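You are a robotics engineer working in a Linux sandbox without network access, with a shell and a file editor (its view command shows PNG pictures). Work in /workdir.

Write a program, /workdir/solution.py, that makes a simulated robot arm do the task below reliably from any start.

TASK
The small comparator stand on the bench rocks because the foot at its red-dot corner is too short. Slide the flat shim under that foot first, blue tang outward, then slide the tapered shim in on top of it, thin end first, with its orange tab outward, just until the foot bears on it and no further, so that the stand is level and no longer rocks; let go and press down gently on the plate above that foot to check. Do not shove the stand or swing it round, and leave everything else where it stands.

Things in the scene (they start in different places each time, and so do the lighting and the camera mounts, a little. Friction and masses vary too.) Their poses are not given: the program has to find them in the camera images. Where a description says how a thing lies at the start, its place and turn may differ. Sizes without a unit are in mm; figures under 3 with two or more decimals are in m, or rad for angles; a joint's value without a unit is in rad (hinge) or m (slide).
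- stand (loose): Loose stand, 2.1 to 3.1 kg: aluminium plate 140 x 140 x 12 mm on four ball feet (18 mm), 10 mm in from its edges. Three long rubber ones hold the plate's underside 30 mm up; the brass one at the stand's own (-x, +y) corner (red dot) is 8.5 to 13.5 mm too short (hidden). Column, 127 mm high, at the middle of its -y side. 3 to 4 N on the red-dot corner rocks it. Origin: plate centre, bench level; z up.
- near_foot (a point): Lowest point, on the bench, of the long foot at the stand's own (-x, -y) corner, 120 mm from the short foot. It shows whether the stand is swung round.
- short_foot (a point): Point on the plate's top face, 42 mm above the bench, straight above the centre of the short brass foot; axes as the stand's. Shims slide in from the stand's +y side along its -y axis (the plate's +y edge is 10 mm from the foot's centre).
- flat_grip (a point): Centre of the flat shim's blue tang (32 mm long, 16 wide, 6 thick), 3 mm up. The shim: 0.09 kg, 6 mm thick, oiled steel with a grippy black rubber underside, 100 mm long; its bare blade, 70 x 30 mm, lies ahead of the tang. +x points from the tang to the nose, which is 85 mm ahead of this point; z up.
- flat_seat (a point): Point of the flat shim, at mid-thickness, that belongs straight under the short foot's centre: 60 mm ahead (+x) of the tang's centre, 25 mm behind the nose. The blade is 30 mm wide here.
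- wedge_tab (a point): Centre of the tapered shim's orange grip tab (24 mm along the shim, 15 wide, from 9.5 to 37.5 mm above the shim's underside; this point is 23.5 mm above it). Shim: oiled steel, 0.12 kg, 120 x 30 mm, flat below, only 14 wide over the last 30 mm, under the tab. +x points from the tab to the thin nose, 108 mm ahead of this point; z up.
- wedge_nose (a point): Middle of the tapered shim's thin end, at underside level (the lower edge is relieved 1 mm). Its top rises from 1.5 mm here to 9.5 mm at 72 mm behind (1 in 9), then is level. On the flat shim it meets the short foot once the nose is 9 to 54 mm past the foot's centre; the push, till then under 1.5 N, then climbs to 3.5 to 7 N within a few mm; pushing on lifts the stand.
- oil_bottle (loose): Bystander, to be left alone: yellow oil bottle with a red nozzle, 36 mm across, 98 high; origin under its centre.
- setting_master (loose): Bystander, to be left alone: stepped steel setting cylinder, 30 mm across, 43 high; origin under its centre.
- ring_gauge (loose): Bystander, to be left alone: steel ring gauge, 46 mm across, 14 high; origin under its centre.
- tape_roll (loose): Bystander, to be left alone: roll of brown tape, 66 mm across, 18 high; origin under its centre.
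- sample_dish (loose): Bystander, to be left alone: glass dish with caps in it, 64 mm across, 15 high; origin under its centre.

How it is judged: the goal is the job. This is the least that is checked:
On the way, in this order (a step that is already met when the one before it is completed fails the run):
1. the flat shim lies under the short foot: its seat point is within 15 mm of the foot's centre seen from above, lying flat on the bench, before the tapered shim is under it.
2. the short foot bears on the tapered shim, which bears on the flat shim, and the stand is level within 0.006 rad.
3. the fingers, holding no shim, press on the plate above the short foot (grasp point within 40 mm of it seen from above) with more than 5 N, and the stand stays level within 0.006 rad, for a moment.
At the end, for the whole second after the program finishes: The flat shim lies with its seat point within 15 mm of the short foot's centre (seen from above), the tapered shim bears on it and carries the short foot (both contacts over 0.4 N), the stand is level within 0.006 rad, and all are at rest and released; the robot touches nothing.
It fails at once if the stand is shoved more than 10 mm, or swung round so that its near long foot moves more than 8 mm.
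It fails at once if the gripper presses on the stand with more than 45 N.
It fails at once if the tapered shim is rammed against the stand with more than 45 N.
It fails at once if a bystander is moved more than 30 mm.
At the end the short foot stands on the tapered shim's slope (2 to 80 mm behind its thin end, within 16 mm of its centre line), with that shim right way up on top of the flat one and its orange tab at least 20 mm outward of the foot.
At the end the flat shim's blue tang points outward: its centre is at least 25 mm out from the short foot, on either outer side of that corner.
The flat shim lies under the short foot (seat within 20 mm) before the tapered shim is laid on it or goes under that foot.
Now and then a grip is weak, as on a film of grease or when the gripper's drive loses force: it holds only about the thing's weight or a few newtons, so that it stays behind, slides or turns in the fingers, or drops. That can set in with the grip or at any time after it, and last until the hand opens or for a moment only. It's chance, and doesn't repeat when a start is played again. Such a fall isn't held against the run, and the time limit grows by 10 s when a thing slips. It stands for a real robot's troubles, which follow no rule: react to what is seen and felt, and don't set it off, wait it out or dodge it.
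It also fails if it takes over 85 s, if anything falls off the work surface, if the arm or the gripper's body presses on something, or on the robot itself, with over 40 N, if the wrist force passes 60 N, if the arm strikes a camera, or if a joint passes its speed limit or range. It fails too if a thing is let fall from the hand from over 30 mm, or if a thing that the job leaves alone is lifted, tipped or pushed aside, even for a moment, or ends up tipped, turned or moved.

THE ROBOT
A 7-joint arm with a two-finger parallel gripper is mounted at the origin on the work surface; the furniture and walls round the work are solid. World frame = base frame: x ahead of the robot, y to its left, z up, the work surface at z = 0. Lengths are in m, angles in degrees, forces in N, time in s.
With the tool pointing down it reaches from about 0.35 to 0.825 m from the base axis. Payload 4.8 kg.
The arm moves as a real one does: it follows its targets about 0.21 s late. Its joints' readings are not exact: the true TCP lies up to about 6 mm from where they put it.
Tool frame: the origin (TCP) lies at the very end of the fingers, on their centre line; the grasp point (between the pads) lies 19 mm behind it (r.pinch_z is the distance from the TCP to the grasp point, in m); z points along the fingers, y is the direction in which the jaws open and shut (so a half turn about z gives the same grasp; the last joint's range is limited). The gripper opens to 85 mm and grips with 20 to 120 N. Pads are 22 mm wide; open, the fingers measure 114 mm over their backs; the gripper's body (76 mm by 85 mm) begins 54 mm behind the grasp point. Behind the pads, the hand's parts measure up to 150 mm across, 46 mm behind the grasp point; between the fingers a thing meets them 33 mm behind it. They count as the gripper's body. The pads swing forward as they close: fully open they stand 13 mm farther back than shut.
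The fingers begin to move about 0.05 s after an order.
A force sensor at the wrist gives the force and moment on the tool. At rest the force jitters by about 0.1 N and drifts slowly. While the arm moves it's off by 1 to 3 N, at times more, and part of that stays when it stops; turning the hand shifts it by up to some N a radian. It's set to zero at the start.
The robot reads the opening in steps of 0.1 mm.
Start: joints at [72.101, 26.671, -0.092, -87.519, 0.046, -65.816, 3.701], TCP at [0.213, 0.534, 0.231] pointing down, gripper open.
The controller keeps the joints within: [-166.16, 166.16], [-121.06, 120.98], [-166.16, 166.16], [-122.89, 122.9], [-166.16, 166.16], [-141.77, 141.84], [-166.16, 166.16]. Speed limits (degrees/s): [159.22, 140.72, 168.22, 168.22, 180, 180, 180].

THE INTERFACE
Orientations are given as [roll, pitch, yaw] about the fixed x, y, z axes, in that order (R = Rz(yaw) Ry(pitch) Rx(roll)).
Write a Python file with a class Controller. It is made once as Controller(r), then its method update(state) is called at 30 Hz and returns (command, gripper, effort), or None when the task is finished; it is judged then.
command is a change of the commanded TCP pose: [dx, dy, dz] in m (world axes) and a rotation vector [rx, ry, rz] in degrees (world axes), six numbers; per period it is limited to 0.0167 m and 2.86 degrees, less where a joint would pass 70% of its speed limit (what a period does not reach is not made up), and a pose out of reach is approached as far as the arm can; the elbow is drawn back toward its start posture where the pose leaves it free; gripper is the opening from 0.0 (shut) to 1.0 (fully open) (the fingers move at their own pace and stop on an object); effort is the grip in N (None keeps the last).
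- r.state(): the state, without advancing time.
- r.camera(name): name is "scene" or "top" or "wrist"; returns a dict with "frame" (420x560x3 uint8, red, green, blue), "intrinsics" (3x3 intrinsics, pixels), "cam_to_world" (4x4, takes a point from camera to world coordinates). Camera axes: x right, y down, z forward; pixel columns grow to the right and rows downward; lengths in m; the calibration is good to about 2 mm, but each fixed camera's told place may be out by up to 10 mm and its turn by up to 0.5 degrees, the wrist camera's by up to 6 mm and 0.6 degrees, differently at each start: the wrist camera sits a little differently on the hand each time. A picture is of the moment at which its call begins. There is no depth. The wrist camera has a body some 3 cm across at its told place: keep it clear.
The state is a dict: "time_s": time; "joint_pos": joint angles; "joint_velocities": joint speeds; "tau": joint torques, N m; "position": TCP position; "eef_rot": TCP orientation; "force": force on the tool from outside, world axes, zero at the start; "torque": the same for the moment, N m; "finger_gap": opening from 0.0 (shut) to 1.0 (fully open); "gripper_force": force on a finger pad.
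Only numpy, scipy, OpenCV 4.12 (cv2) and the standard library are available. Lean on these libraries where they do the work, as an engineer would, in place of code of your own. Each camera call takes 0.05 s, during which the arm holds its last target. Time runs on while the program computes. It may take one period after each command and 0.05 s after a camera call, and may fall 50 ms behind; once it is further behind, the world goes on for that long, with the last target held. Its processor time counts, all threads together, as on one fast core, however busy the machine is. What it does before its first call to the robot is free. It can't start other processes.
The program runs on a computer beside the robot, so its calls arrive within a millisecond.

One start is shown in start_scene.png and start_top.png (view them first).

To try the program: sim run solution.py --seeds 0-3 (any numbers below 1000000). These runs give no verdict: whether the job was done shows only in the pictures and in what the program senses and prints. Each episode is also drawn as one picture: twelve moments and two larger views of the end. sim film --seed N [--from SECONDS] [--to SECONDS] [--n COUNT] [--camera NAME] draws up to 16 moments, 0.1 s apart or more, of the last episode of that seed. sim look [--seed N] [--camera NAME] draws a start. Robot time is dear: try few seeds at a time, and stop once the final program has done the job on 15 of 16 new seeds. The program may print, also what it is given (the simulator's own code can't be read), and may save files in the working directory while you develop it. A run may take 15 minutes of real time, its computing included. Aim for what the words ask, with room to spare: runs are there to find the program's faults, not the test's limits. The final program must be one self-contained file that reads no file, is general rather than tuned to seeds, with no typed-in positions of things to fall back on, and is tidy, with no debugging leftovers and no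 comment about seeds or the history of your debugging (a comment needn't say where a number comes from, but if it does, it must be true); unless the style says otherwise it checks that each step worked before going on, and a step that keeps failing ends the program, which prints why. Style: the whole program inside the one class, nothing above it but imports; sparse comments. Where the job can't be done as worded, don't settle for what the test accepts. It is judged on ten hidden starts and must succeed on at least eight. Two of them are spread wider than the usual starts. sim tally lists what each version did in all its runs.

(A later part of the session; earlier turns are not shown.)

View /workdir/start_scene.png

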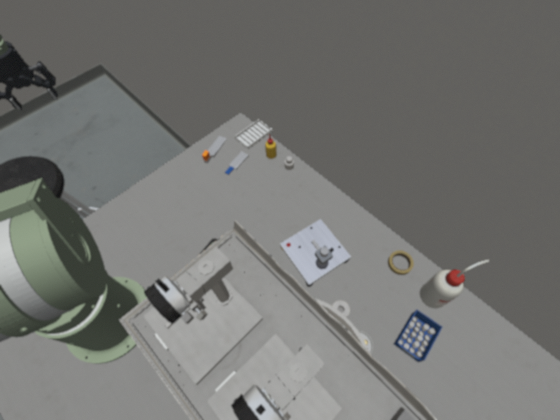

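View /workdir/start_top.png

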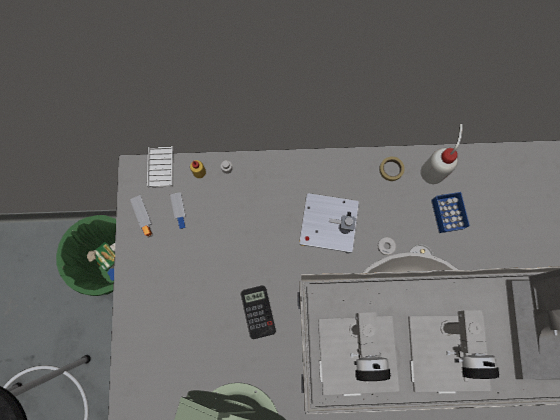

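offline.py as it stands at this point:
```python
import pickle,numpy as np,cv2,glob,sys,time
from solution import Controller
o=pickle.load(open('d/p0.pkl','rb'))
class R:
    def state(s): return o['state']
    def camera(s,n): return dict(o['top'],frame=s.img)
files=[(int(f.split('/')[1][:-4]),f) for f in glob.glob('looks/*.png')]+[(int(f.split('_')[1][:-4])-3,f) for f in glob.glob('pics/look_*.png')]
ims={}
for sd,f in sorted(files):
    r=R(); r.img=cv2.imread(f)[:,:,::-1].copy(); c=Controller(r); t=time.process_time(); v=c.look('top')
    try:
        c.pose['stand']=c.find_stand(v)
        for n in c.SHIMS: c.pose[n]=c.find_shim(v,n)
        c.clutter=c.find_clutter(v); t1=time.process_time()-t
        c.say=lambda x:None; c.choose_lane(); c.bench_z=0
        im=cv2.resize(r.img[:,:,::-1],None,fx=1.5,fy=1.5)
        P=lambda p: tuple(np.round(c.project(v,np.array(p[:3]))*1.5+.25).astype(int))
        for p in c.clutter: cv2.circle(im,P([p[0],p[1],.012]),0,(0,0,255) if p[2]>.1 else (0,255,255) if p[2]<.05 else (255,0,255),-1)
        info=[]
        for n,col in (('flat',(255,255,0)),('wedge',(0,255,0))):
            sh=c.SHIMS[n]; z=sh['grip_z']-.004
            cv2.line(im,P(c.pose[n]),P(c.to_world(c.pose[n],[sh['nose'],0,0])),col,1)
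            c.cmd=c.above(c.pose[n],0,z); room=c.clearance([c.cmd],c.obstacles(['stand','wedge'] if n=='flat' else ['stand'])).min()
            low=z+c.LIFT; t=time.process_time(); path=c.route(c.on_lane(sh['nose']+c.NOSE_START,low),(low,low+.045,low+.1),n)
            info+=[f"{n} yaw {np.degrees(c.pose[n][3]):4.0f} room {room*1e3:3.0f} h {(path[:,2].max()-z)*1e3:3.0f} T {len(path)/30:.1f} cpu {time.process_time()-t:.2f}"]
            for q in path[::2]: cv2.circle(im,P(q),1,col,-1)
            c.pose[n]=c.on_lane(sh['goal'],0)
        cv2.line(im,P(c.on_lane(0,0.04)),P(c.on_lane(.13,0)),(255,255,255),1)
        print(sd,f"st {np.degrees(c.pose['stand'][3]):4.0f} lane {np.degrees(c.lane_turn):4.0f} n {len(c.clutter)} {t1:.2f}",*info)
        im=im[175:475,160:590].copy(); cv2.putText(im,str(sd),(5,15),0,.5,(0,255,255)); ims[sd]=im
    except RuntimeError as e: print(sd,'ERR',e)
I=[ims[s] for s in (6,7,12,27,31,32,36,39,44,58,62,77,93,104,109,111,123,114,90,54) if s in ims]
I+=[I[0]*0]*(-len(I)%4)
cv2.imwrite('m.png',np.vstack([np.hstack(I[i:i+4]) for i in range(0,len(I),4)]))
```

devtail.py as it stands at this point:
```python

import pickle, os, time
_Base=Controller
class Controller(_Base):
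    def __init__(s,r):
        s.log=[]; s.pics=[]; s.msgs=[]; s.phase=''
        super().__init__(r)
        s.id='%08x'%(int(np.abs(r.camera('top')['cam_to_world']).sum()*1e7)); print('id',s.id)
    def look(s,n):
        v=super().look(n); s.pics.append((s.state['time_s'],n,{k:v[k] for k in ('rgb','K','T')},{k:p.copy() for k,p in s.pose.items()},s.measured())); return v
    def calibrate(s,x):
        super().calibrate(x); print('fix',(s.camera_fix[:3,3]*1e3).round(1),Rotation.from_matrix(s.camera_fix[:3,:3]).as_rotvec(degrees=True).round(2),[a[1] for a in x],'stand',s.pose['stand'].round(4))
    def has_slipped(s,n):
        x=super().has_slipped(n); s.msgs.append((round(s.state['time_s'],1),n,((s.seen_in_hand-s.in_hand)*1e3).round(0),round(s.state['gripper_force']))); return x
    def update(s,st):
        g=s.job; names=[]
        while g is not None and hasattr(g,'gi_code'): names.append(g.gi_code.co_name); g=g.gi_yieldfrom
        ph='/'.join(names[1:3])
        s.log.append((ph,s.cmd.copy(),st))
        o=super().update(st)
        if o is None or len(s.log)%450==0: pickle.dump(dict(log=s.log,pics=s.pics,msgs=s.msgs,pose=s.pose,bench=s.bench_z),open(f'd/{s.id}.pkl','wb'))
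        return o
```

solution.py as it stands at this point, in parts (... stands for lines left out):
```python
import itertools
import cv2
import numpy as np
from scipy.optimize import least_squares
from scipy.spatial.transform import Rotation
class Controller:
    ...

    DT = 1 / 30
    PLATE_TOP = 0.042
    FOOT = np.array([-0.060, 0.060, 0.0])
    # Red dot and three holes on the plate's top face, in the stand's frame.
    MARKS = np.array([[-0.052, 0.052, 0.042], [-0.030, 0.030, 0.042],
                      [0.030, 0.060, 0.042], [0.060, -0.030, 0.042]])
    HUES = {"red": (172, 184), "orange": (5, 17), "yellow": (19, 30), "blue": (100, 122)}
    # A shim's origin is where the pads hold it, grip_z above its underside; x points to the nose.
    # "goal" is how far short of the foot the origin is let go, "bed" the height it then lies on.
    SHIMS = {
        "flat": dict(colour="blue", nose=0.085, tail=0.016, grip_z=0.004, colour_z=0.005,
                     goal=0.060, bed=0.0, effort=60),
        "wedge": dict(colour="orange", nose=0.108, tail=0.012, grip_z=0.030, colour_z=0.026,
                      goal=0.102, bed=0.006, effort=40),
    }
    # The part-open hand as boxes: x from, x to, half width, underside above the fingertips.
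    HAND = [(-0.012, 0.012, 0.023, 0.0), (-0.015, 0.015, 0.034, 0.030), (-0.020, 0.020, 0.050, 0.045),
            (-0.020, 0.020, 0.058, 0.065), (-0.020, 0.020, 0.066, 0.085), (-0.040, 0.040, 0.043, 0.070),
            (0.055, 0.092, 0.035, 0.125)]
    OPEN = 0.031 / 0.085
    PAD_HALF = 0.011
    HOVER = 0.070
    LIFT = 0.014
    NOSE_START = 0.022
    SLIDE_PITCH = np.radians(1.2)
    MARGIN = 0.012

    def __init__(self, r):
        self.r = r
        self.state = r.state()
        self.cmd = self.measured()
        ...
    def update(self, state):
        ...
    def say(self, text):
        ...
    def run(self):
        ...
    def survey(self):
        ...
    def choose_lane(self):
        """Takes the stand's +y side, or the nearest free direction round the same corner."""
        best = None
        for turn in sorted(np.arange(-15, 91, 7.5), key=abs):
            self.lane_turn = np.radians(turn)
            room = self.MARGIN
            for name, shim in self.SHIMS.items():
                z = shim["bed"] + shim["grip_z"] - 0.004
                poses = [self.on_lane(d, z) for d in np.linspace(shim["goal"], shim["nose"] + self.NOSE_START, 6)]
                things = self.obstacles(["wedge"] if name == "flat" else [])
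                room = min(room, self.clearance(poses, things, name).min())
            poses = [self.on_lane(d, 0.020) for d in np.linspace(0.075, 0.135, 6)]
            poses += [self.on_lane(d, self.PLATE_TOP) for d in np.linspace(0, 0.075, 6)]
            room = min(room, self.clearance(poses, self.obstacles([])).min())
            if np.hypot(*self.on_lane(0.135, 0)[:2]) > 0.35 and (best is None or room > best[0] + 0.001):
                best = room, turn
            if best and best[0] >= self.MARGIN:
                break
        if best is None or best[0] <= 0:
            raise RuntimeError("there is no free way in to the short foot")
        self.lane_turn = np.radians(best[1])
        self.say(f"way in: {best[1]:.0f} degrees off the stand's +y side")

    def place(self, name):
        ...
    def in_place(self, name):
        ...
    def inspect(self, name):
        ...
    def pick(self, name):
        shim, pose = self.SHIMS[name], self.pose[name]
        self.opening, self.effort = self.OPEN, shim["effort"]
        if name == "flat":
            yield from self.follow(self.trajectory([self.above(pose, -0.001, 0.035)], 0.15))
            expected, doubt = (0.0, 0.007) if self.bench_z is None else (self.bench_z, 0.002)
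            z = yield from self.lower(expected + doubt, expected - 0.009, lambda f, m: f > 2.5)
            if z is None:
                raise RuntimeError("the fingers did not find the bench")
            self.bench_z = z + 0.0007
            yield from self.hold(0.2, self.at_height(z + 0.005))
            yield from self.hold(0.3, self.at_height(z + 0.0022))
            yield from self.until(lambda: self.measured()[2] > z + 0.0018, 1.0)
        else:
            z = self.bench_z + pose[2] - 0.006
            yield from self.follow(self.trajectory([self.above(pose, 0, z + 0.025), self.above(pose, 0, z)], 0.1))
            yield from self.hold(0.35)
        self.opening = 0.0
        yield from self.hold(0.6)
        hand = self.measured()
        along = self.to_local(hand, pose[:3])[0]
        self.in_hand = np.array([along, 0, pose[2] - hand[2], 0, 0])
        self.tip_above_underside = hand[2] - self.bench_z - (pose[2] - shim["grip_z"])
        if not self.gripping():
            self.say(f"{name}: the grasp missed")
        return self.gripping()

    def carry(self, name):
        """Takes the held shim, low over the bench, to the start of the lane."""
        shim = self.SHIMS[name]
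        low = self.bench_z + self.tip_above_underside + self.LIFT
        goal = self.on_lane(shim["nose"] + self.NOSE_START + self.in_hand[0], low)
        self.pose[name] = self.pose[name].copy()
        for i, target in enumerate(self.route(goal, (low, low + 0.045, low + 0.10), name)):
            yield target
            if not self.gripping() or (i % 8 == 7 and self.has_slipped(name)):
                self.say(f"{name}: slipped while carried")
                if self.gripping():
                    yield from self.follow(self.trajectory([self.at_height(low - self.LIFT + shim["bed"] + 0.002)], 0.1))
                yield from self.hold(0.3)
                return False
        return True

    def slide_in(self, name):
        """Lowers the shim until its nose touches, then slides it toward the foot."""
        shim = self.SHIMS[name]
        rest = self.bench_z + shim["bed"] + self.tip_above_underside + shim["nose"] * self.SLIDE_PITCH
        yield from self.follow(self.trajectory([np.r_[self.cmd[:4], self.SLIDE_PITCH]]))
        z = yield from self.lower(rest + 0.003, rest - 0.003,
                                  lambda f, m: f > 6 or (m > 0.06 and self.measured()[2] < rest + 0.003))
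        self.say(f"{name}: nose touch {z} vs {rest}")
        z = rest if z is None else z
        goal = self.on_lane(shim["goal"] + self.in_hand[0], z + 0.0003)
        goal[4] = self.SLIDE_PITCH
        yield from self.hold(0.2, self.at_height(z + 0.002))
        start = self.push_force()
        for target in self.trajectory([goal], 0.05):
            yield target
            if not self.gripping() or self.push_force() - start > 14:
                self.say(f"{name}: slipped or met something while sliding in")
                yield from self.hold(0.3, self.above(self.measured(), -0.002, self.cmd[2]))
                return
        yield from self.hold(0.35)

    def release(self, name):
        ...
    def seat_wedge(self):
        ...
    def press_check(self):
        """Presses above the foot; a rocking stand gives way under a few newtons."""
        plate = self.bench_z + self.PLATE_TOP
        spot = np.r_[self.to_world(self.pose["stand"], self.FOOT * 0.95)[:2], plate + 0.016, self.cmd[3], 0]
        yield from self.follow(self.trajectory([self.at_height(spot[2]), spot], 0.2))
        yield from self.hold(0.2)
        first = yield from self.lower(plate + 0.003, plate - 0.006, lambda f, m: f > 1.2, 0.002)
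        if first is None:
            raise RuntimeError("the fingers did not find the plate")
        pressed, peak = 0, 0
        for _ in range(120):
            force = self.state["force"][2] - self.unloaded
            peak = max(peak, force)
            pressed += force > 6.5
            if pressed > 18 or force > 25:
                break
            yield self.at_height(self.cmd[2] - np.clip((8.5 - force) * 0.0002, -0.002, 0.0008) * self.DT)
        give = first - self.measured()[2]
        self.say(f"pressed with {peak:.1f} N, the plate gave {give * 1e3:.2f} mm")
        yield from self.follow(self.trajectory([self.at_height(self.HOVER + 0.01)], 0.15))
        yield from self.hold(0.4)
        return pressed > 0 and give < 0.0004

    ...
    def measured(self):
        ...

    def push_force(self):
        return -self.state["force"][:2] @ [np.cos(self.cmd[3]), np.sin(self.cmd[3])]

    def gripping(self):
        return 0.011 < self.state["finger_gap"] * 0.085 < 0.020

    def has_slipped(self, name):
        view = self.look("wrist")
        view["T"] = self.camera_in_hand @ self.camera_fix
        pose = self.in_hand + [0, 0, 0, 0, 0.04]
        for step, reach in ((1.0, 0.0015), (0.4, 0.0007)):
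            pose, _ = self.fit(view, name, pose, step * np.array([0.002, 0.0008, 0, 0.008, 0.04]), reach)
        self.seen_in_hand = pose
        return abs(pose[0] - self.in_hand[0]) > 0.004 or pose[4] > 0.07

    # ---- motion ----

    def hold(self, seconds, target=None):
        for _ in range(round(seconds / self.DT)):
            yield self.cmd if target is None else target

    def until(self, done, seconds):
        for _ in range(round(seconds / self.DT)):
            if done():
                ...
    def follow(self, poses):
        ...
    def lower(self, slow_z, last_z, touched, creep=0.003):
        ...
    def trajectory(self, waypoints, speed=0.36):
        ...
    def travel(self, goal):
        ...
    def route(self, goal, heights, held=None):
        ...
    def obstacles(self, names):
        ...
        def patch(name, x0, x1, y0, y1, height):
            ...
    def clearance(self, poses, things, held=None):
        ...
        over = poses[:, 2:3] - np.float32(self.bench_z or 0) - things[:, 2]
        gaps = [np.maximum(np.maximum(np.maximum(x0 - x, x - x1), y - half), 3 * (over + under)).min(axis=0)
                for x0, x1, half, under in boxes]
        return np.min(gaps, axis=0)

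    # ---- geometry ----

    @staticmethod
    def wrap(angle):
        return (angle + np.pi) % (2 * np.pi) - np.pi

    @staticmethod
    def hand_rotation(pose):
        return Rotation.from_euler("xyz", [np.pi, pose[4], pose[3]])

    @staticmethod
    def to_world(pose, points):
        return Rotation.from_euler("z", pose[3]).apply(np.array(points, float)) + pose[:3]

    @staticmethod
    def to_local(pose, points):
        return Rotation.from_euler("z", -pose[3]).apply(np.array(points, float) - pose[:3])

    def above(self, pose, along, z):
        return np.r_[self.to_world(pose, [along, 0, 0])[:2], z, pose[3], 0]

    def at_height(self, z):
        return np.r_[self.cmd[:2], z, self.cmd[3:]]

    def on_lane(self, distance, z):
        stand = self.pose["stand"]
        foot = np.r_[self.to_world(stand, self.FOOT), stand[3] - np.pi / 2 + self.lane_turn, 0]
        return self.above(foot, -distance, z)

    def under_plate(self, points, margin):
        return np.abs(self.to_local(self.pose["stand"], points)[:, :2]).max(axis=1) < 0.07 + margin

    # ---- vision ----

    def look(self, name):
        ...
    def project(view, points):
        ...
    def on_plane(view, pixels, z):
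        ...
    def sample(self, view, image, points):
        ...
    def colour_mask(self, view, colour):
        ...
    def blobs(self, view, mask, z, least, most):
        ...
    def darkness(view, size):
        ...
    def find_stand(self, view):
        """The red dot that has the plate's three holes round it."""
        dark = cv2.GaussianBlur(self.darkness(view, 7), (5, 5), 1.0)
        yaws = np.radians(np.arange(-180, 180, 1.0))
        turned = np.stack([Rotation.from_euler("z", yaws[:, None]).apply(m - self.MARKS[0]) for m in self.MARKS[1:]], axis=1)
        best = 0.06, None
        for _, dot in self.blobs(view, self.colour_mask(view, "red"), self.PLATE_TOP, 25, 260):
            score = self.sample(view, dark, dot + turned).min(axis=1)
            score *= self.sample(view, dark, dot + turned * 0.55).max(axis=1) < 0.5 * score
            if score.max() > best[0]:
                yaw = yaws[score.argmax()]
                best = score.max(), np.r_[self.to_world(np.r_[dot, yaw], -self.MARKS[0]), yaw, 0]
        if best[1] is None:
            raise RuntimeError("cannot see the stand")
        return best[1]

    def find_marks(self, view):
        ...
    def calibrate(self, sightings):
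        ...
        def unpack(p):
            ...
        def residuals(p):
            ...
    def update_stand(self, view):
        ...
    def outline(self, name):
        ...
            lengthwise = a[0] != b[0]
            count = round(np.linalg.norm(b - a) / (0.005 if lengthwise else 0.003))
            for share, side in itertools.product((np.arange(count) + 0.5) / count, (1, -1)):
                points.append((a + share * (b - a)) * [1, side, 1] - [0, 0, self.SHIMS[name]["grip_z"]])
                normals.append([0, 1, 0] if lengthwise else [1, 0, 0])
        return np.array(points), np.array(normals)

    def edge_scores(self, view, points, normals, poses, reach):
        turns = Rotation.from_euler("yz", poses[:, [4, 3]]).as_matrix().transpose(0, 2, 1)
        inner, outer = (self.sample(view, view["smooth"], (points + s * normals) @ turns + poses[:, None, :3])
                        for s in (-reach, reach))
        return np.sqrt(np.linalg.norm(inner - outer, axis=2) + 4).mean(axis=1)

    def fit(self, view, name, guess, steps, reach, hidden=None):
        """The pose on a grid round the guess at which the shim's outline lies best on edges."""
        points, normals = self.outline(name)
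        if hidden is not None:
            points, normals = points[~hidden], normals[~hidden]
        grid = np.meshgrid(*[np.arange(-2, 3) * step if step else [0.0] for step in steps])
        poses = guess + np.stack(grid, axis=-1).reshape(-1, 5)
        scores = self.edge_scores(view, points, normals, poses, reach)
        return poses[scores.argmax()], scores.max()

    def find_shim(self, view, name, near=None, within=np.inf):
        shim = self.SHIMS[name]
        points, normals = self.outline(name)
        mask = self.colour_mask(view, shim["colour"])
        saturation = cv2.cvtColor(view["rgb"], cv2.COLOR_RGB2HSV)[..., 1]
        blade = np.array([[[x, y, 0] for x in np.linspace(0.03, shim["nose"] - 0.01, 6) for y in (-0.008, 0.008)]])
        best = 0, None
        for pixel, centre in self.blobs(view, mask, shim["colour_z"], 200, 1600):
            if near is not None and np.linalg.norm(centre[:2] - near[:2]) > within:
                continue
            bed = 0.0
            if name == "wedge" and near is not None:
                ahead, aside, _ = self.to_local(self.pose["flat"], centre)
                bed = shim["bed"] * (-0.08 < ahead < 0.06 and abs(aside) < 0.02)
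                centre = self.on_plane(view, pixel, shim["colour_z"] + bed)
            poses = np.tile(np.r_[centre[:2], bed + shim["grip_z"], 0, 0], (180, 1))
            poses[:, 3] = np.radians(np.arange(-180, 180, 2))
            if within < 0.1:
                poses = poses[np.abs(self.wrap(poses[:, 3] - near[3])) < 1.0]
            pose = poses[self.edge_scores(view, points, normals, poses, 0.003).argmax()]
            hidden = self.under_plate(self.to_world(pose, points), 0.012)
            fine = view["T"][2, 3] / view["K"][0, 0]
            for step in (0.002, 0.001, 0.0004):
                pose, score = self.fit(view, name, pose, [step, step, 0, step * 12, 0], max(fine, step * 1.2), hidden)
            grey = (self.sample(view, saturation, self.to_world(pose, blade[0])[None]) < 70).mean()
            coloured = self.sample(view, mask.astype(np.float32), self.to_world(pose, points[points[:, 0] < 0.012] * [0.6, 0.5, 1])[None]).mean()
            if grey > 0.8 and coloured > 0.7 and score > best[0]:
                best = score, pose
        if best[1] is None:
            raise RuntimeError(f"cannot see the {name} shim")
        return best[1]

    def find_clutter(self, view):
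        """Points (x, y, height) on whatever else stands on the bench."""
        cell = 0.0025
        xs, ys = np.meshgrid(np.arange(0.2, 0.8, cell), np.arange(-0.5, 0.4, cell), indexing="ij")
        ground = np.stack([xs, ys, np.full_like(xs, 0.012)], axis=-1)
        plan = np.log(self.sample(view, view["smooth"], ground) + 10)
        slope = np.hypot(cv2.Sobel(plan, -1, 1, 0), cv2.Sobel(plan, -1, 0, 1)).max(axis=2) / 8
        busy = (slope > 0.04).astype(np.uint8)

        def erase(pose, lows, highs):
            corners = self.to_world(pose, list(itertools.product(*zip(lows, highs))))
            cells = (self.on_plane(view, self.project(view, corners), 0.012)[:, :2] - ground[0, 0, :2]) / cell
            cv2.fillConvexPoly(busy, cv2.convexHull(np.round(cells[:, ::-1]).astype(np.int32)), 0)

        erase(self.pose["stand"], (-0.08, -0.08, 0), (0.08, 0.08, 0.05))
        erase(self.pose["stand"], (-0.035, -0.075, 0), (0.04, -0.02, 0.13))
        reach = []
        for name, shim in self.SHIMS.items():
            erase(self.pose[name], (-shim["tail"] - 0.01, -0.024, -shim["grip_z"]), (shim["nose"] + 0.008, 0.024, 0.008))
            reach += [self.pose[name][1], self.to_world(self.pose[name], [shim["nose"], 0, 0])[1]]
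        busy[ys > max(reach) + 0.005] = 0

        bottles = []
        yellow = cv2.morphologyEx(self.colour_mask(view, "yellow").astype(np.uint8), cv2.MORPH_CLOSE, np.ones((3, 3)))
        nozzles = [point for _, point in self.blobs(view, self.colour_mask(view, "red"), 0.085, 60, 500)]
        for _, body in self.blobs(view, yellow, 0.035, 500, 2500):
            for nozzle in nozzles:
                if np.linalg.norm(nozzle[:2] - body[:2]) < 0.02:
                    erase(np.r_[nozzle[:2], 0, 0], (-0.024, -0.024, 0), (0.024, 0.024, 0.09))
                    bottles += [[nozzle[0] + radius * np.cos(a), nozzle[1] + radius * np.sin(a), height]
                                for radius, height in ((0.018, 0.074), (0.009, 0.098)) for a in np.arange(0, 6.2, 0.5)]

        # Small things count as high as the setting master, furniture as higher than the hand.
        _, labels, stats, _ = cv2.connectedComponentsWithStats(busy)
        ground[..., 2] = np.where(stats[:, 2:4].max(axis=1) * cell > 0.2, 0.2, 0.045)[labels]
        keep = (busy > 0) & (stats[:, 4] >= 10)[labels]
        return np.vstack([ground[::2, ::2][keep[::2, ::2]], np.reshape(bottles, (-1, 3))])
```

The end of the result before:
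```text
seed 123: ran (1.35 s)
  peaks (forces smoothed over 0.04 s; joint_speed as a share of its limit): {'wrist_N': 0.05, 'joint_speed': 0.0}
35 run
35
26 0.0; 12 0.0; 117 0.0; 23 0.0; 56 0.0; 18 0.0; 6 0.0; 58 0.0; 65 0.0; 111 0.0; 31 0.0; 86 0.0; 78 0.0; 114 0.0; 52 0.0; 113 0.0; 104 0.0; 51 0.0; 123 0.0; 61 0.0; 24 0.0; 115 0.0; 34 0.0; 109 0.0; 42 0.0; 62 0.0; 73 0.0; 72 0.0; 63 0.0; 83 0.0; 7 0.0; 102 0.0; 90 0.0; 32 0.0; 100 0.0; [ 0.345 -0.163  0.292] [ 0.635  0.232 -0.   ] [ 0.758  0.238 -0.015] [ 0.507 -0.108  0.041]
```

```bash
cd /workdir; python3 - <<'E'
s=open('offline.py').read()
s=s.replace("def camera(s,n): return dict(o['top'],frame=s.img)","def camera(s,n): return dict(s.cal,frame=s.img)")
s=s.replace("    r=R(); r.img","    import os\n    has=os.path.exists(f'tops/s{sd}.pkl')\n    if not has and 'all' not in sys.argv: continue\n    r=R(); r.cal=pickle.load(open(f'tops/s{sd}.pkl','rb')) if has else o['top']; r.img")
open('offline.py','w').write(s)
E
OMP_NUM_THREADS=1 python3 offline.py; python3 -c "
import pickle,cv2,numpy as np
I=[cv2.resize(pickle.load(open(f'tops/s{s}.pkl','rb'))['frame'][125:285,90:370,::-1],None,fx=2.2,fy=2.2,interpolation=cv2.INTER_NEAREST) for s in (23,32,24,42,51,78,115,111,34)]
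cv2.imwrite('m2.png',np.vstack([np.hstack(I[i:i+3]) for i in (0,3,6)]))"
```

View /workdir/m2.png

```text
6 st    3 lane   22 n 1830 0.08 flat yaw    3 room  94 h  14 T 1.7 cpu 0.00 wedge yaw  -25 room  16 h  14 T 2.2 cpu 0.01
7 st  -32 lane   -7 n 1887 0.07 flat yaw   10 room  -2 h 114 T 5.0 cpu 0.05 wedge yaw  -18 room  14 h 114 T 3.6 cpu 0.03
12 st   -7 lane   90 n 1763 0.06 flat yaw   15 room  17 h  59 T 3.0 cpu 0.02 wedge yaw   -9 room  68 h  14 T 1.3 cpu 0.00
18 st    0 lane   22 n 1911 0.06 flat yaw   -4 room  92 h  59 T 2.5 cpu 0.01 wedge yaw   -9 room  78 h  14 T 1.6 cpu 0.00
23 st  -31 lane   22 n 1823 0.06 flat yaw   18 room   0 h  59 T 3.1 cpu 0.02 wedge yaw   -7 room  26 h  14 T 2.0 cpu 0.00
24 ERR cannot see the wedge shim
26 ERR there is no free way in to the short foot
31 st   10 lane   22 n 1999 0.07 flat yaw   -7 room   4 h  14 T 2.4 cpu 0.01 wedge yaw   -5 room  16 h 114 T 2.4 cpu 0.02
32 ERR cannot see the stand
34 st   -6 lane    0 n 1797 0.07 flat yaw   -8 room  45 h  59 T 2.9 cpu 0.01 wedge yaw   -2 room 126 h  14 T 2.3 cpu 0.00
42 ERR cannot see the wedge shim
51 ERR cannot see the wedge shim
52 st  -26 lane   22 n 1796 0.05 flat yaw  -21 room  71 h  14 T 1.9 cpu 0.00 wedge yaw   13 room 167 h  14 T 2.6 cpu 0.00
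56 st    5 lane    0 n 1871 0.05 flat yaw   -7 room -12 h  14 T 2.2 cpu 0.02 wedge yaw   21 room 110 h  14 T 2.5 cpu 0.00
58 st   13 lane    0 n 1636 0.07 flat yaw  -16 room  26 h  14 T 2.6 cpu 0.00 wedge yaw   12 room  90 h  14 T 2.2 cpu 0.00
61 st   32 lane    0 n 1902 0.05 flat yaw  -14 room  -9 h  14 T 1.9 cpu 0.00 wedge yaw   18 room  99 h  14 T 1.9 cpu 0.00
62 st   -5 lane   45 n 1541 0.05 flat yaw    3 room  24 h  59 T 2.2 cpu 0.01 wedge yaw  -18 room  49 h  14 T 1.4 cpu 0.00
63 st  -16 lane   15 n 1775 0.07 flat yaw    7 room  46 h  14 T 2.4 cpu 0.00 wedge yaw    4 room  77 h  14 T 2.3 cpu 0.00
65 ERR there is no free way in to the short foot
72 st  -19 lane   22 n 1761 0.05 flat yaw   -5 room  -6 h  14 T 3.4 cpu 0.01 wedge yaw  -10 room   2 h  14 T 2.3 cpu 0.01
73 ERR there is no free way in to the short foot
78 ERR cannot see the wedge shim
83 st  -13 lane   15 n 1765 0.08 flat yaw   -9 room  25 h  14 T 2.0 cpu 0.00 wedge yaw   14 room  91 h  14 T 2.5 cpu 0.00
86 ERR there is no free way in to the short foot
90 st    0 lane    0 n 1526 0.05 flat yaw  -10 room  34 h  14 T 2.0 cpu 0.00 wedge yaw   17 room 139 h  14 T 2.6 cpu 0.00
100 st  -19 lane    0 n 2262 0.06 flat yaw   45 room -17 h  59 T 4.8 cpu 0.07 wedge yaw    2 room  16 h  59 T 3.3 cpu 0.02
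102 st  -27 lane   30 n 1853 0.05 flat yaw   17 room  75 h  14 T 2.5 cpu 0.02 wedge yaw    3 room  73 h  14 T 2.2 cpu 0.00
104 st    2 lane    0 n 1857 0.05 flat yaw    2 room   6 h  14 T 3.0 cpu 0.02 wedge yaw    9 room 146 h  14 T 2.4 cpu 0.00
109 st  -21 lane    0 n 1826 0.06 flat yaw    2 room  37 h  14 T 3.8 cpu 0.01 wedge yaw  -18 room  -8 h  14 T 2.0 cpu 0.00
111 st   -2 lane    0 n 1401 0.06 flat yaw  -26 room  80 h  14 T 1.7 cpu 0.00 wedge yaw  -11 room  89 h  14 T 2.0 cpu 0.00
113 st   10 lane    0 n 1802 0.06 flat yaw  -16 room  -6 h 114 T 4.2 cpu 0.05 wedge yaw  -17 room  72 h  14 T 1.7 cpu 0.00
114 ERR there is no free way in to the short foot
115 ERR cannot see the wedge shim
117 st    0 lane  -15 n 1479 0.05 flat yaw  -11 room  63 h  14 T 2.3 cpu 0.02 wedge yaw  -18 room  66 h  14 T 2.2 cpu 0.00
123 st  -27 lane    0 n 1920 0.06 flat yaw   15 room  -0 h 114 T 3.8 cpu 0.05 wedge yaw    7 room  92 h  59 T 4.8 cpu 0.04
```

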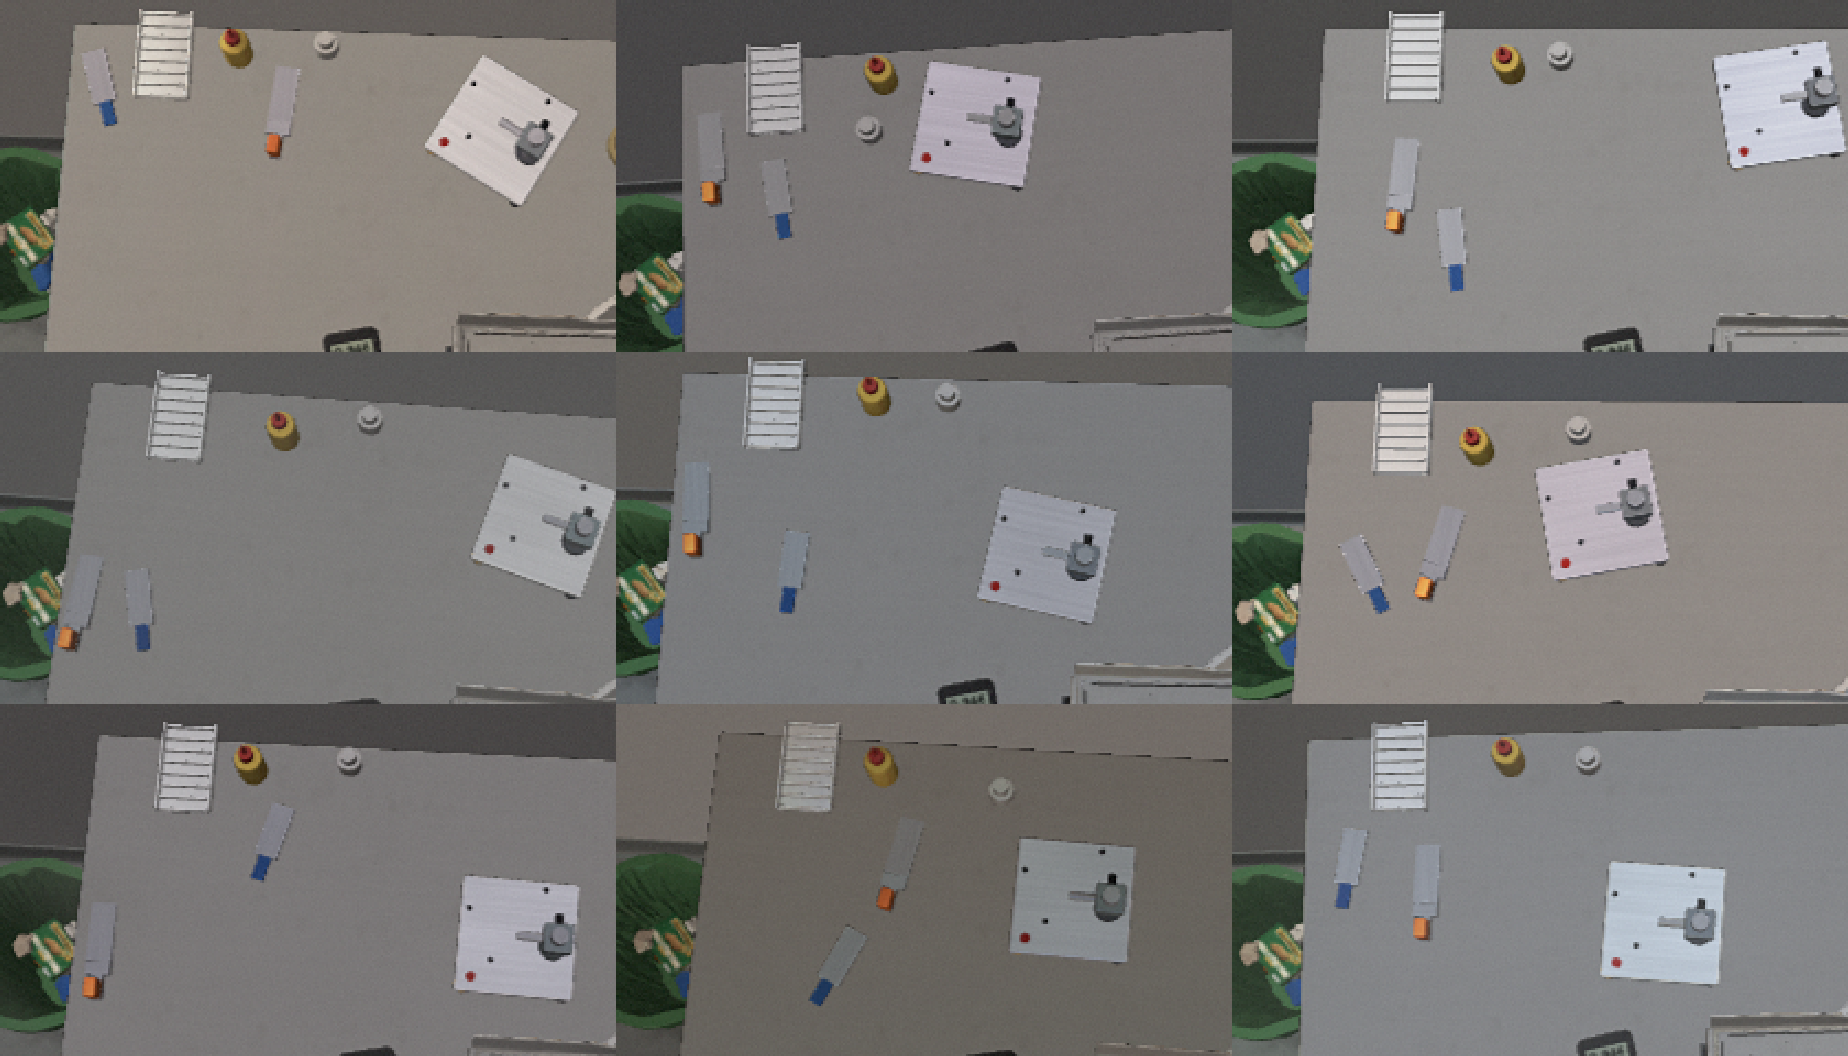

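```bash
cd /workdir; cat > ed.py <<'E'
import re
def edit(pairs,f='solution.py'):
    s=open(f).read()
    for a,b in pairs:
        assert s.count(a)==1,(s.count(a),a); s=s.replace(a,b)
    open(f,'w').write(s)
def method(name,new,f='solution.py'):
    s=open(f).read()
    m=re.search(r'    def %s\(.*?(?=\n    (def |@|# ----)|\Z)'%name,s,re.S); assert m,name
    open(f,'w').write(s[:m.start()]+new.strip('\n')+'\n'+s[m.end():])
E
python3 - <<'E'
from ed import *
edit([('"orange": (5, 17)','"orange": (5, 23)'),
("score *= self.sample(view, dark, dot + turned * 0.55).max(axis=1) < 0.5 * score","score *= self.sample(view, dark, dot + turned[:, :2] * 0.6).max(axis=1) < 0.5 * score"),
("(0.055, 0.092, 0.035, 0.125)]","(0.055, 0.092, 0.035, 0.125), (-0.048, 0.048, 0.048, 0.160)]"),
("np.arange(-15, 91, 7.5)","np.arange(-30, 91, 7.5)"),
('shim["nose"] + self.NOSE_START, 6)','self.lane_start(name), 6)'),
('self.on_lane(shim["nose"] + self.NOSE_START + self.in_hand[0], low)','self.on_lane(self.lane_start(name) + self.in_hand[0], low)'),
("    NOSE_START = 0.022\n","    CASE_HEIGHT = 0.29\n"),
("    def under_plate(",'''    def lane_start(self, name):
        """How far from the foot a shim's origin is when its nose just clears the plate."""
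        return self.SHIMS[name]["nose"] + 0.022 + 0.02 * max(0, -self.lane_turn)

    def under_plate('''),
('''        # Small things count as high as the setting master, furniture as higher than the hand.
        _, labels, stats, _ = cv2.connectedComponentsWithStats(busy)
        ground[..., 2] = np.where(stats[:, 2:4].max(axis=1) * cell > 0.2, 0.2, 0.045)[labels]
''','''        # Small things count as high as the setting master; long outlines are the wall or the case's rim.
        _, labels, stats, _ = cv2.connectedComponentsWithStats(busy)
        long = stats[:, 2:4].max(axis=1) * cell > 0.2
        rim = (long & (stats[:, cv2.CC_STAT_TOP] == 0))[labels] & (busy > 0)
        ground[rim] = self.on_plane(view, self.project(view, ground[rim]), self.CASE_HEIGHT)
        ground[..., 2] = np.where(long, self.CASE_HEIGHT, 0.045)[labels]
'''),
("return np.sqrt(np.linalg.norm(inner - outer, axis=2) + 4).mean(axis=1)","return np.log(np.linalg.norm(inner - outer, axis=2) + 6).mean(axis=1)"),
("return 0.011 < self.state","return 0.008 < self.state"),
("goal=0.060, bed=0.0, effort=60","goal=0.060, bed=0.0, effort=45"),
('''            yield from self.hold(0.2, self.at_height(z + 0.005))
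            yield from self.hold(0.3, self.at_height(z + 0.0022))
            yield from self.until(lambda: self.measured()[2] > z + 0.0018, 1.0)
''','''            yield from self.rise_to(z + 0.0028)
'''),
("lambda f, m: f > 2.5","2.5"),("lambda f, m: f > 1.2, 0.002","1.2, 0.002"),
('''rest - 0.003,
                                  lambda f, m: f > 6 or (m > 0.06 and self.measured()[2] < rest + 0.003))''',"rest - 0.003, 1.2)"),
('''        if not self.gripping():
            self.say(f"{name}: the grasp missed")
        return self.gripping()
''','''        if not self.gripping():
            self.say(f"{name}: the grasp missed")
            return False
        view, self.as_grasped = self.look_at_hand(), self.in_hand
        for step in (0.0012, 0.0004):
            self.as_grasped, _ = self.fit(view, name, self.as_grasped, step * np.array([1, 1, 1, 8, 0]), max(step, 0.0006))
        return True
'''),
("        self.pose[name] = self.pose[name].copy()\n",""),
])
method('has_slipped','''
    def has_slipped(self, name):
        """Whether the held shim now fits a drooped, shifted or turned pose clearly better than the first."""
        moves = np.array([[x, 0, 0, yaw, pitch] for x in np.arange(-4, 5) * 0.0015 for yaw in (0, -0.06, 0.06)
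                          for pitch in np.arange(8) * 0.025])
        scores = self.edge_scores(self.look_at_hand(), *self.outline(name), self.as_grasped + moves, 0.0007)
        moved = (np.abs(moves) > [0.004, 1, 1, 0.05, 0.06]).any(axis=1)
        self.seen_in_hand = moves[scores.argmax()], scores[moved].max() - scores[~moved].max()
        return scores[moved].max() > scores[~moved].max() + 0.03

    def look_at_hand(self):
        return dict(self.look("wrist"), T=self.camera_in_hand @ self.camera_fix)
''')
method('lower','''
    def lower(self, slow_z, last_z, push, creep=0.003):
        """Goes down, creeping below slow_z, until it feels the push; gives the height reached, or None."""
        forces, speed = [], 0.0
        while self.measured()[2] > last_z and self.cmd[2] > last_z - 0.004:
            speed = min(speed + 0.008, 0.06, creep + 2.5 * max(0, self.cmd[2] - slow_z))
            yield self.at_height(self.cmd[2] - speed * self.DT)
            forces.append(self.state["force"][2])
            if len(forces) > 10:
                self.unloaded = np.median(forces[-25:-4])
                if forces[-1] - self.unloaded > (push if self.measured()[2] < slow_z + 0.002 else 6):
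                    return self.measured()[2]
        return None

    def rise_to(self, z):
        """A small lift off a contact; the joints stick, so it is steered by the measured height."""
        start = self.measured()[2]
        yield self.at_height(z + 0.0025)
        for _ in range(45):
            if self.measured()[2] > start + 0.0004:
                break
            yield self.at_height(self.cmd[2] + 0.002 * self.DT)
        yield from self.hold(0.4, self.at_height(z - 0.0003))
        for _ in range(75):
            error = z - self.measured()[2]
            if abs(error) < 0.0008:
                return
            yield self.at_height(self.cmd[2] + np.sign(error) * 0.004 * self.DT)
        raise RuntimeError("the hand would not settle just above the bench")
''')
method('find_shim','''
    def find_shim(self, view, name, near=None, within=np.inf):
        """The coloured grip that has a plain grey blade ahead of it."""
        shim = self.SHIMS[name]
        points, normals = self.outline(name)
        mask = self.colour_mask(view, shim["colour"])
        blade = np.array([[x, y, 0.005 - shim["grip_z"]]
                          for x in np.linspace(0.038, shim["nose"] - 0.008, 7) for y in (-0.008, 0, 0.008)])
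        best = 0, None
        for pixel, centre in self.blobs(view, mask, shim["colour_z"], 200, 1800):
            if near is not None and np.linalg.norm(centre[:2] - near[:2]) > within:
                continue
            bed = 0.0
            if name == "wedge" and near is not None:
                ahead, aside, _ = self.to_local(self.pose["flat"], centre)
                bed = shim["bed"] * (-0.08 < ahead < 0.06 and abs(aside) < 0.02)
                centre = self.on_plane(view, pixel, shim["colour_z"] + bed)
            poses = np.tile(np.r_[centre[:2], bed + shim["grip_z"], 0, 0], (180, 1))
            poses[:, 3] = np.radians(np.arange(-180, 180, 2))
            if within < 0.1:
                poses = poses[np.abs(self.wrap(poses[:, 3] - near[3])) < 1.0]
            else:
                steel = self.sample(view, view["smooth"], self.placed(blade, poses))
                grey = np.median(steel, axis=(1, 2))
                plain = np.percentile(np.abs(steel - np.median(steel, axis=1, keepdims=True)).max(axis=2), 80, axis=1)
                poses = poses[(plain < 0.12 * grey) & (np.ptp(steel.mean(axis=1), axis=1) < 0.3 * grey) & (grey > 60)]
                if not len(poses):
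                    continue
            pose = poses[self.edge_scores(view, points, normals, poses, 0.003).argmax()]
            hidden = self.under_plate(self.to_world(pose, points), 0.012)
            fine = view["T"][2, 3] / view["K"][0, 0]
            for step in (0.002, 0.001, 0.0004):
                pose, score = self.fit(view, name, pose, [step, step, 0, step * 12, 0], max(fine, step * 1.2), hidden)
            grip = points[points[:, 0] <= 0.012] * [0.6, 0.5, 1]
            if self.sample(view, mask.astype(np.float32), self.placed(grip, pose[None])).mean() > 0.6 and score > best[0]:
                best = score, pose
        if best[1] is None:
            raise RuntimeError(f"cannot see the {name} shim")
        return best[1]
''')
method('edge_scores','''
    def edge_scores(self, view, points, normals, poses, reach):
        inner, outer = (self.sample(view, view["smooth"], self.placed(points + s * normals, poses)) for s in (-reach, reach))
        return np.log(np.linalg.norm(inner - outer, axis=2) + 6).mean(axis=1)
''')
edit([("    def above(",'''    @staticmethod
    def placed(points, poses):
        return points @ Rotation.from_euler("yz", poses[:, [4, 3]]).as_matrix().transpose(0, 2, 1) + poses[:, None, :3]

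    def above(''')])
edit([("((s.seen_in_hand-s.in_hand)*1e3).round(0)","((s.as_grasped-s.in_hand)*1e3).round(1),(s.seen_in_hand[0]*1e3).round(0),round(float(s.seen_in_hand[1]),3)")],'devtail.py')
edit([("sh['nose']+c.NOSE_START","c.lane_start(n)"),("(6,7,12,27,31,32,36,39,44,58,62,77,93,104,109,111,123,114,90,54)","(7,18,23,26,42,52,63,65,72,73,83,86,100,102,114,117)")],'offline.py')
E
OMP_NUM_THREADS=1 python3 offline.py
```

View /workdir/m.png

```text
6 st    3 lane   22 n 1830 0.09 flat yaw    3 room  94 h  14 T 1.7 cpu 0.00 wedge yaw  -25 room  16 h  14 T 2.2 cpu 0.01
7 st  -32 lane   -7 n 1887 0.07 flat yaw   10 room  -2 h 114 T 4.8 cpu 0.06 wedge yaw  -18 room  14 h 114 T 3.4 cpu 0.03
12 st   -7 lane   90 n 1763 0.07 flat yaw   15 room  17 h  59 T 3.0 cpu 0.02 wedge yaw   -9 room  68 h  14 T 1.3 cpu 0.00
18 st    0 lane   22 n 1911 0.07 flat yaw   -4 room  92 h  59 T 2.5 cpu 0.01 wedge yaw   -9 room  78 h  14 T 1.6 cpu 0.00
23 st  -31 lane   22 n 1823 0.07 flat yaw   18 room   0 h  59 T 3.1 cpu 0.02 wedge yaw   -7 room  26 h  14 T 2.0 cpu 0.00
24 st    9 lane    0 n 1846 0.07 flat yaw    8 room  41 h  14 T 2.2 cpu 0.00 wedge yaw   -2 room  60 h  14 T 2.2 cpu 0.00
26 ERR there is no free way in to the short foot
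31 st   10 lane   22 n 1999 0.09 flat yaw   -7 room   4 h  14 T 2.4 cpu 0.01 wedge yaw   -5 room  16 h 114 T 2.4 cpu 0.02
32 st  -13 lane   53 n 1946 0.07 flat yaw    9 room  23 h  14 T 1.6 cpu 0.00 wedge yaw    5 room  50 h  14 T 2.2 cpu 0.00
34 st   -6 lane    0 n 1797 0.09 flat yaw   -8 room  45 h  59 T 2.9 cpu 0.01 wedge yaw   -2 room 126 h  14 T 2.3 cpu 0.00
42 st  -16 lane    0 n 1801 0.09 flat yaw   13 room  24 h  14 T 2.8 cpu 0.00 wedge yaw   -4 room 144 h  14 T 2.9 cpu 0.00
51 st  -12 lane    0 n 1967 0.07 flat yaw   -5 room  58 h  14 T 2.4 cpu 0.00 wedge yaw    5 room  90 h  14 T 2.5 cpu 0.00
52 st  -26 lane   22 n 1796 0.07 flat yaw  -21 room  71 h  14 T 1.9 cpu 0.00 wedge yaw   13 room 167 h  14 T 2.6 cpu 0.00
56 st    5 lane    0 n 1871 0.07 flat yaw   -7 room -20 h  14 T 2.7 cpu 0.01 wedge yaw   21 room 110 h  14 T 2.5 cpu 0.00
58 st   13 lane    0 n 1636 0.08 flat yaw  -16 room  26 h  14 T 2.6 cpu 0.01 wedge yaw   12 room  90 h  14 T 2.2 cpu 0.00
61 st   32 lane    0 n 1902 0.07 flat yaw  -14 room  -9 h  14 T 1.9 cpu 0.00 wedge yaw   18 room  98 h  14 T 1.9 cpu 0.00
62 st   -5 lane   45 n 1541 0.07 flat yaw    3 room  24 h  59 T 2.2 cpu 0.01 wedge yaw  -18 room  49 h  14 T 1.4 cpu 0.00
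63 st  -16 lane   15 n 1775 0.09 flat yaw    7 room  46 h  14 T 2.4 cpu 0.00 wedge yaw    4 room  77 h  14 T 2.3 cpu 0.00
65 st   -6 lane    7 n 2032 0.07 flat yaw  -29 room  39 h  14 T 1.9 cpu 0.00 wedge yaw   11 room 166 h  14 T 2.4 cpu 0.00
72 st  -19 lane   22 n 1761 0.07 flat yaw   -5 room  -6 h  14 T 3.4 cpu 0.02 wedge yaw  -10 room  -4 h  14 T 2.3 cpu 0.01
73 ERR there is no free way in to the short foot
78 st   11 lane    0 n 1970 0.07 flat yaw   28 room   3 h  59 T 3.2 cpu 0.01 wedge yaw  -13 room  39 h  14 T 1.7 cpu 0.00
83 st  -13 lane    0 n 1765 0.09 flat yaw   -9 room  25 h  14 T 2.3 cpu 0.00 wedge yaw   14 room  91 h  14 T 2.8 cpu 0.00
86 st  -16 lane    0 n 1696 0.08 flat yaw    5 room  60 h  14 T 3.3 cpu 0.00 wedge yaw   -4 room  82 h  14 T 2.4 cpu 0.00
90 st    0 lane    0 n 1526 0.07 flat yaw  -10 room  34 h  14 T 2.0 cpu 0.00 wedge yaw   17 room 139 h  14 T 2.6 cpu 0.00
100 st  -19 lane    0 n 1791 0.08 flat yaw    3 room  26 h  14 T 2.7 cpu 0.00 wedge yaw    3 room 182 h  14 T 2.6 cpu 0.00
102 st  -27 lane   30 n 1853 0.07 flat yaw   17 room  75 h  14 T 2.5 cpu 0.02 wedge yaw    4 room  74 h  14 T 2.2 cpu 0.00
104 st    2 lane    0 n 1857 0.07 flat yaw    1 room   7 h  14 T 3.0 cpu 0.02 wedge yaw    9 room 146 h  14 T 2.4 cpu 0.00
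109 st  -21 lane    0 n 1826 0.07 flat yaw    2 room  37 h  14 T 3.8 cpu 0.01 wedge yaw  -18 room  -8 h  14 T 2.0 cpu 0.00
111 st   -2 lane    0 n 1401 0.08 flat yaw  -26 room  80 h  14 T 1.7 cpu 0.00 wedge yaw  -11 room  89 h  14 T 2.0 cpu 0.00
113 st   10 lane    0 n 1802 0.07 flat yaw  -16 room  -6 h  59 T 3.9 cpu 0.05 wedge yaw  -17 room  72 h  14 T 1.7 cpu 0.00
114 ERR there is no free way in to the short foot
115 st   -2 lane    0 n 1865 0.07 flat yaw  -15 room  29 h  14 T 2.0 cpu 0.00 wedge yaw    3 room 171 h  14 T 2.3 cpu 0.00
117 st    0 lane    0 n 1479 0.07 flat yaw  -11 room  63 h  14 T 2.3 cpu 0.01 wedge yaw  -18 room  66 h  14 T 1.8 cpu 0.00
123 st  -27 lane    0 n 1919 0.07 flat yaw   15 room  -1 h 114 T 4.8 cpu 0.06 wedge yaw    6 room  93 h  59 T 4.8 cpu 0.04
```

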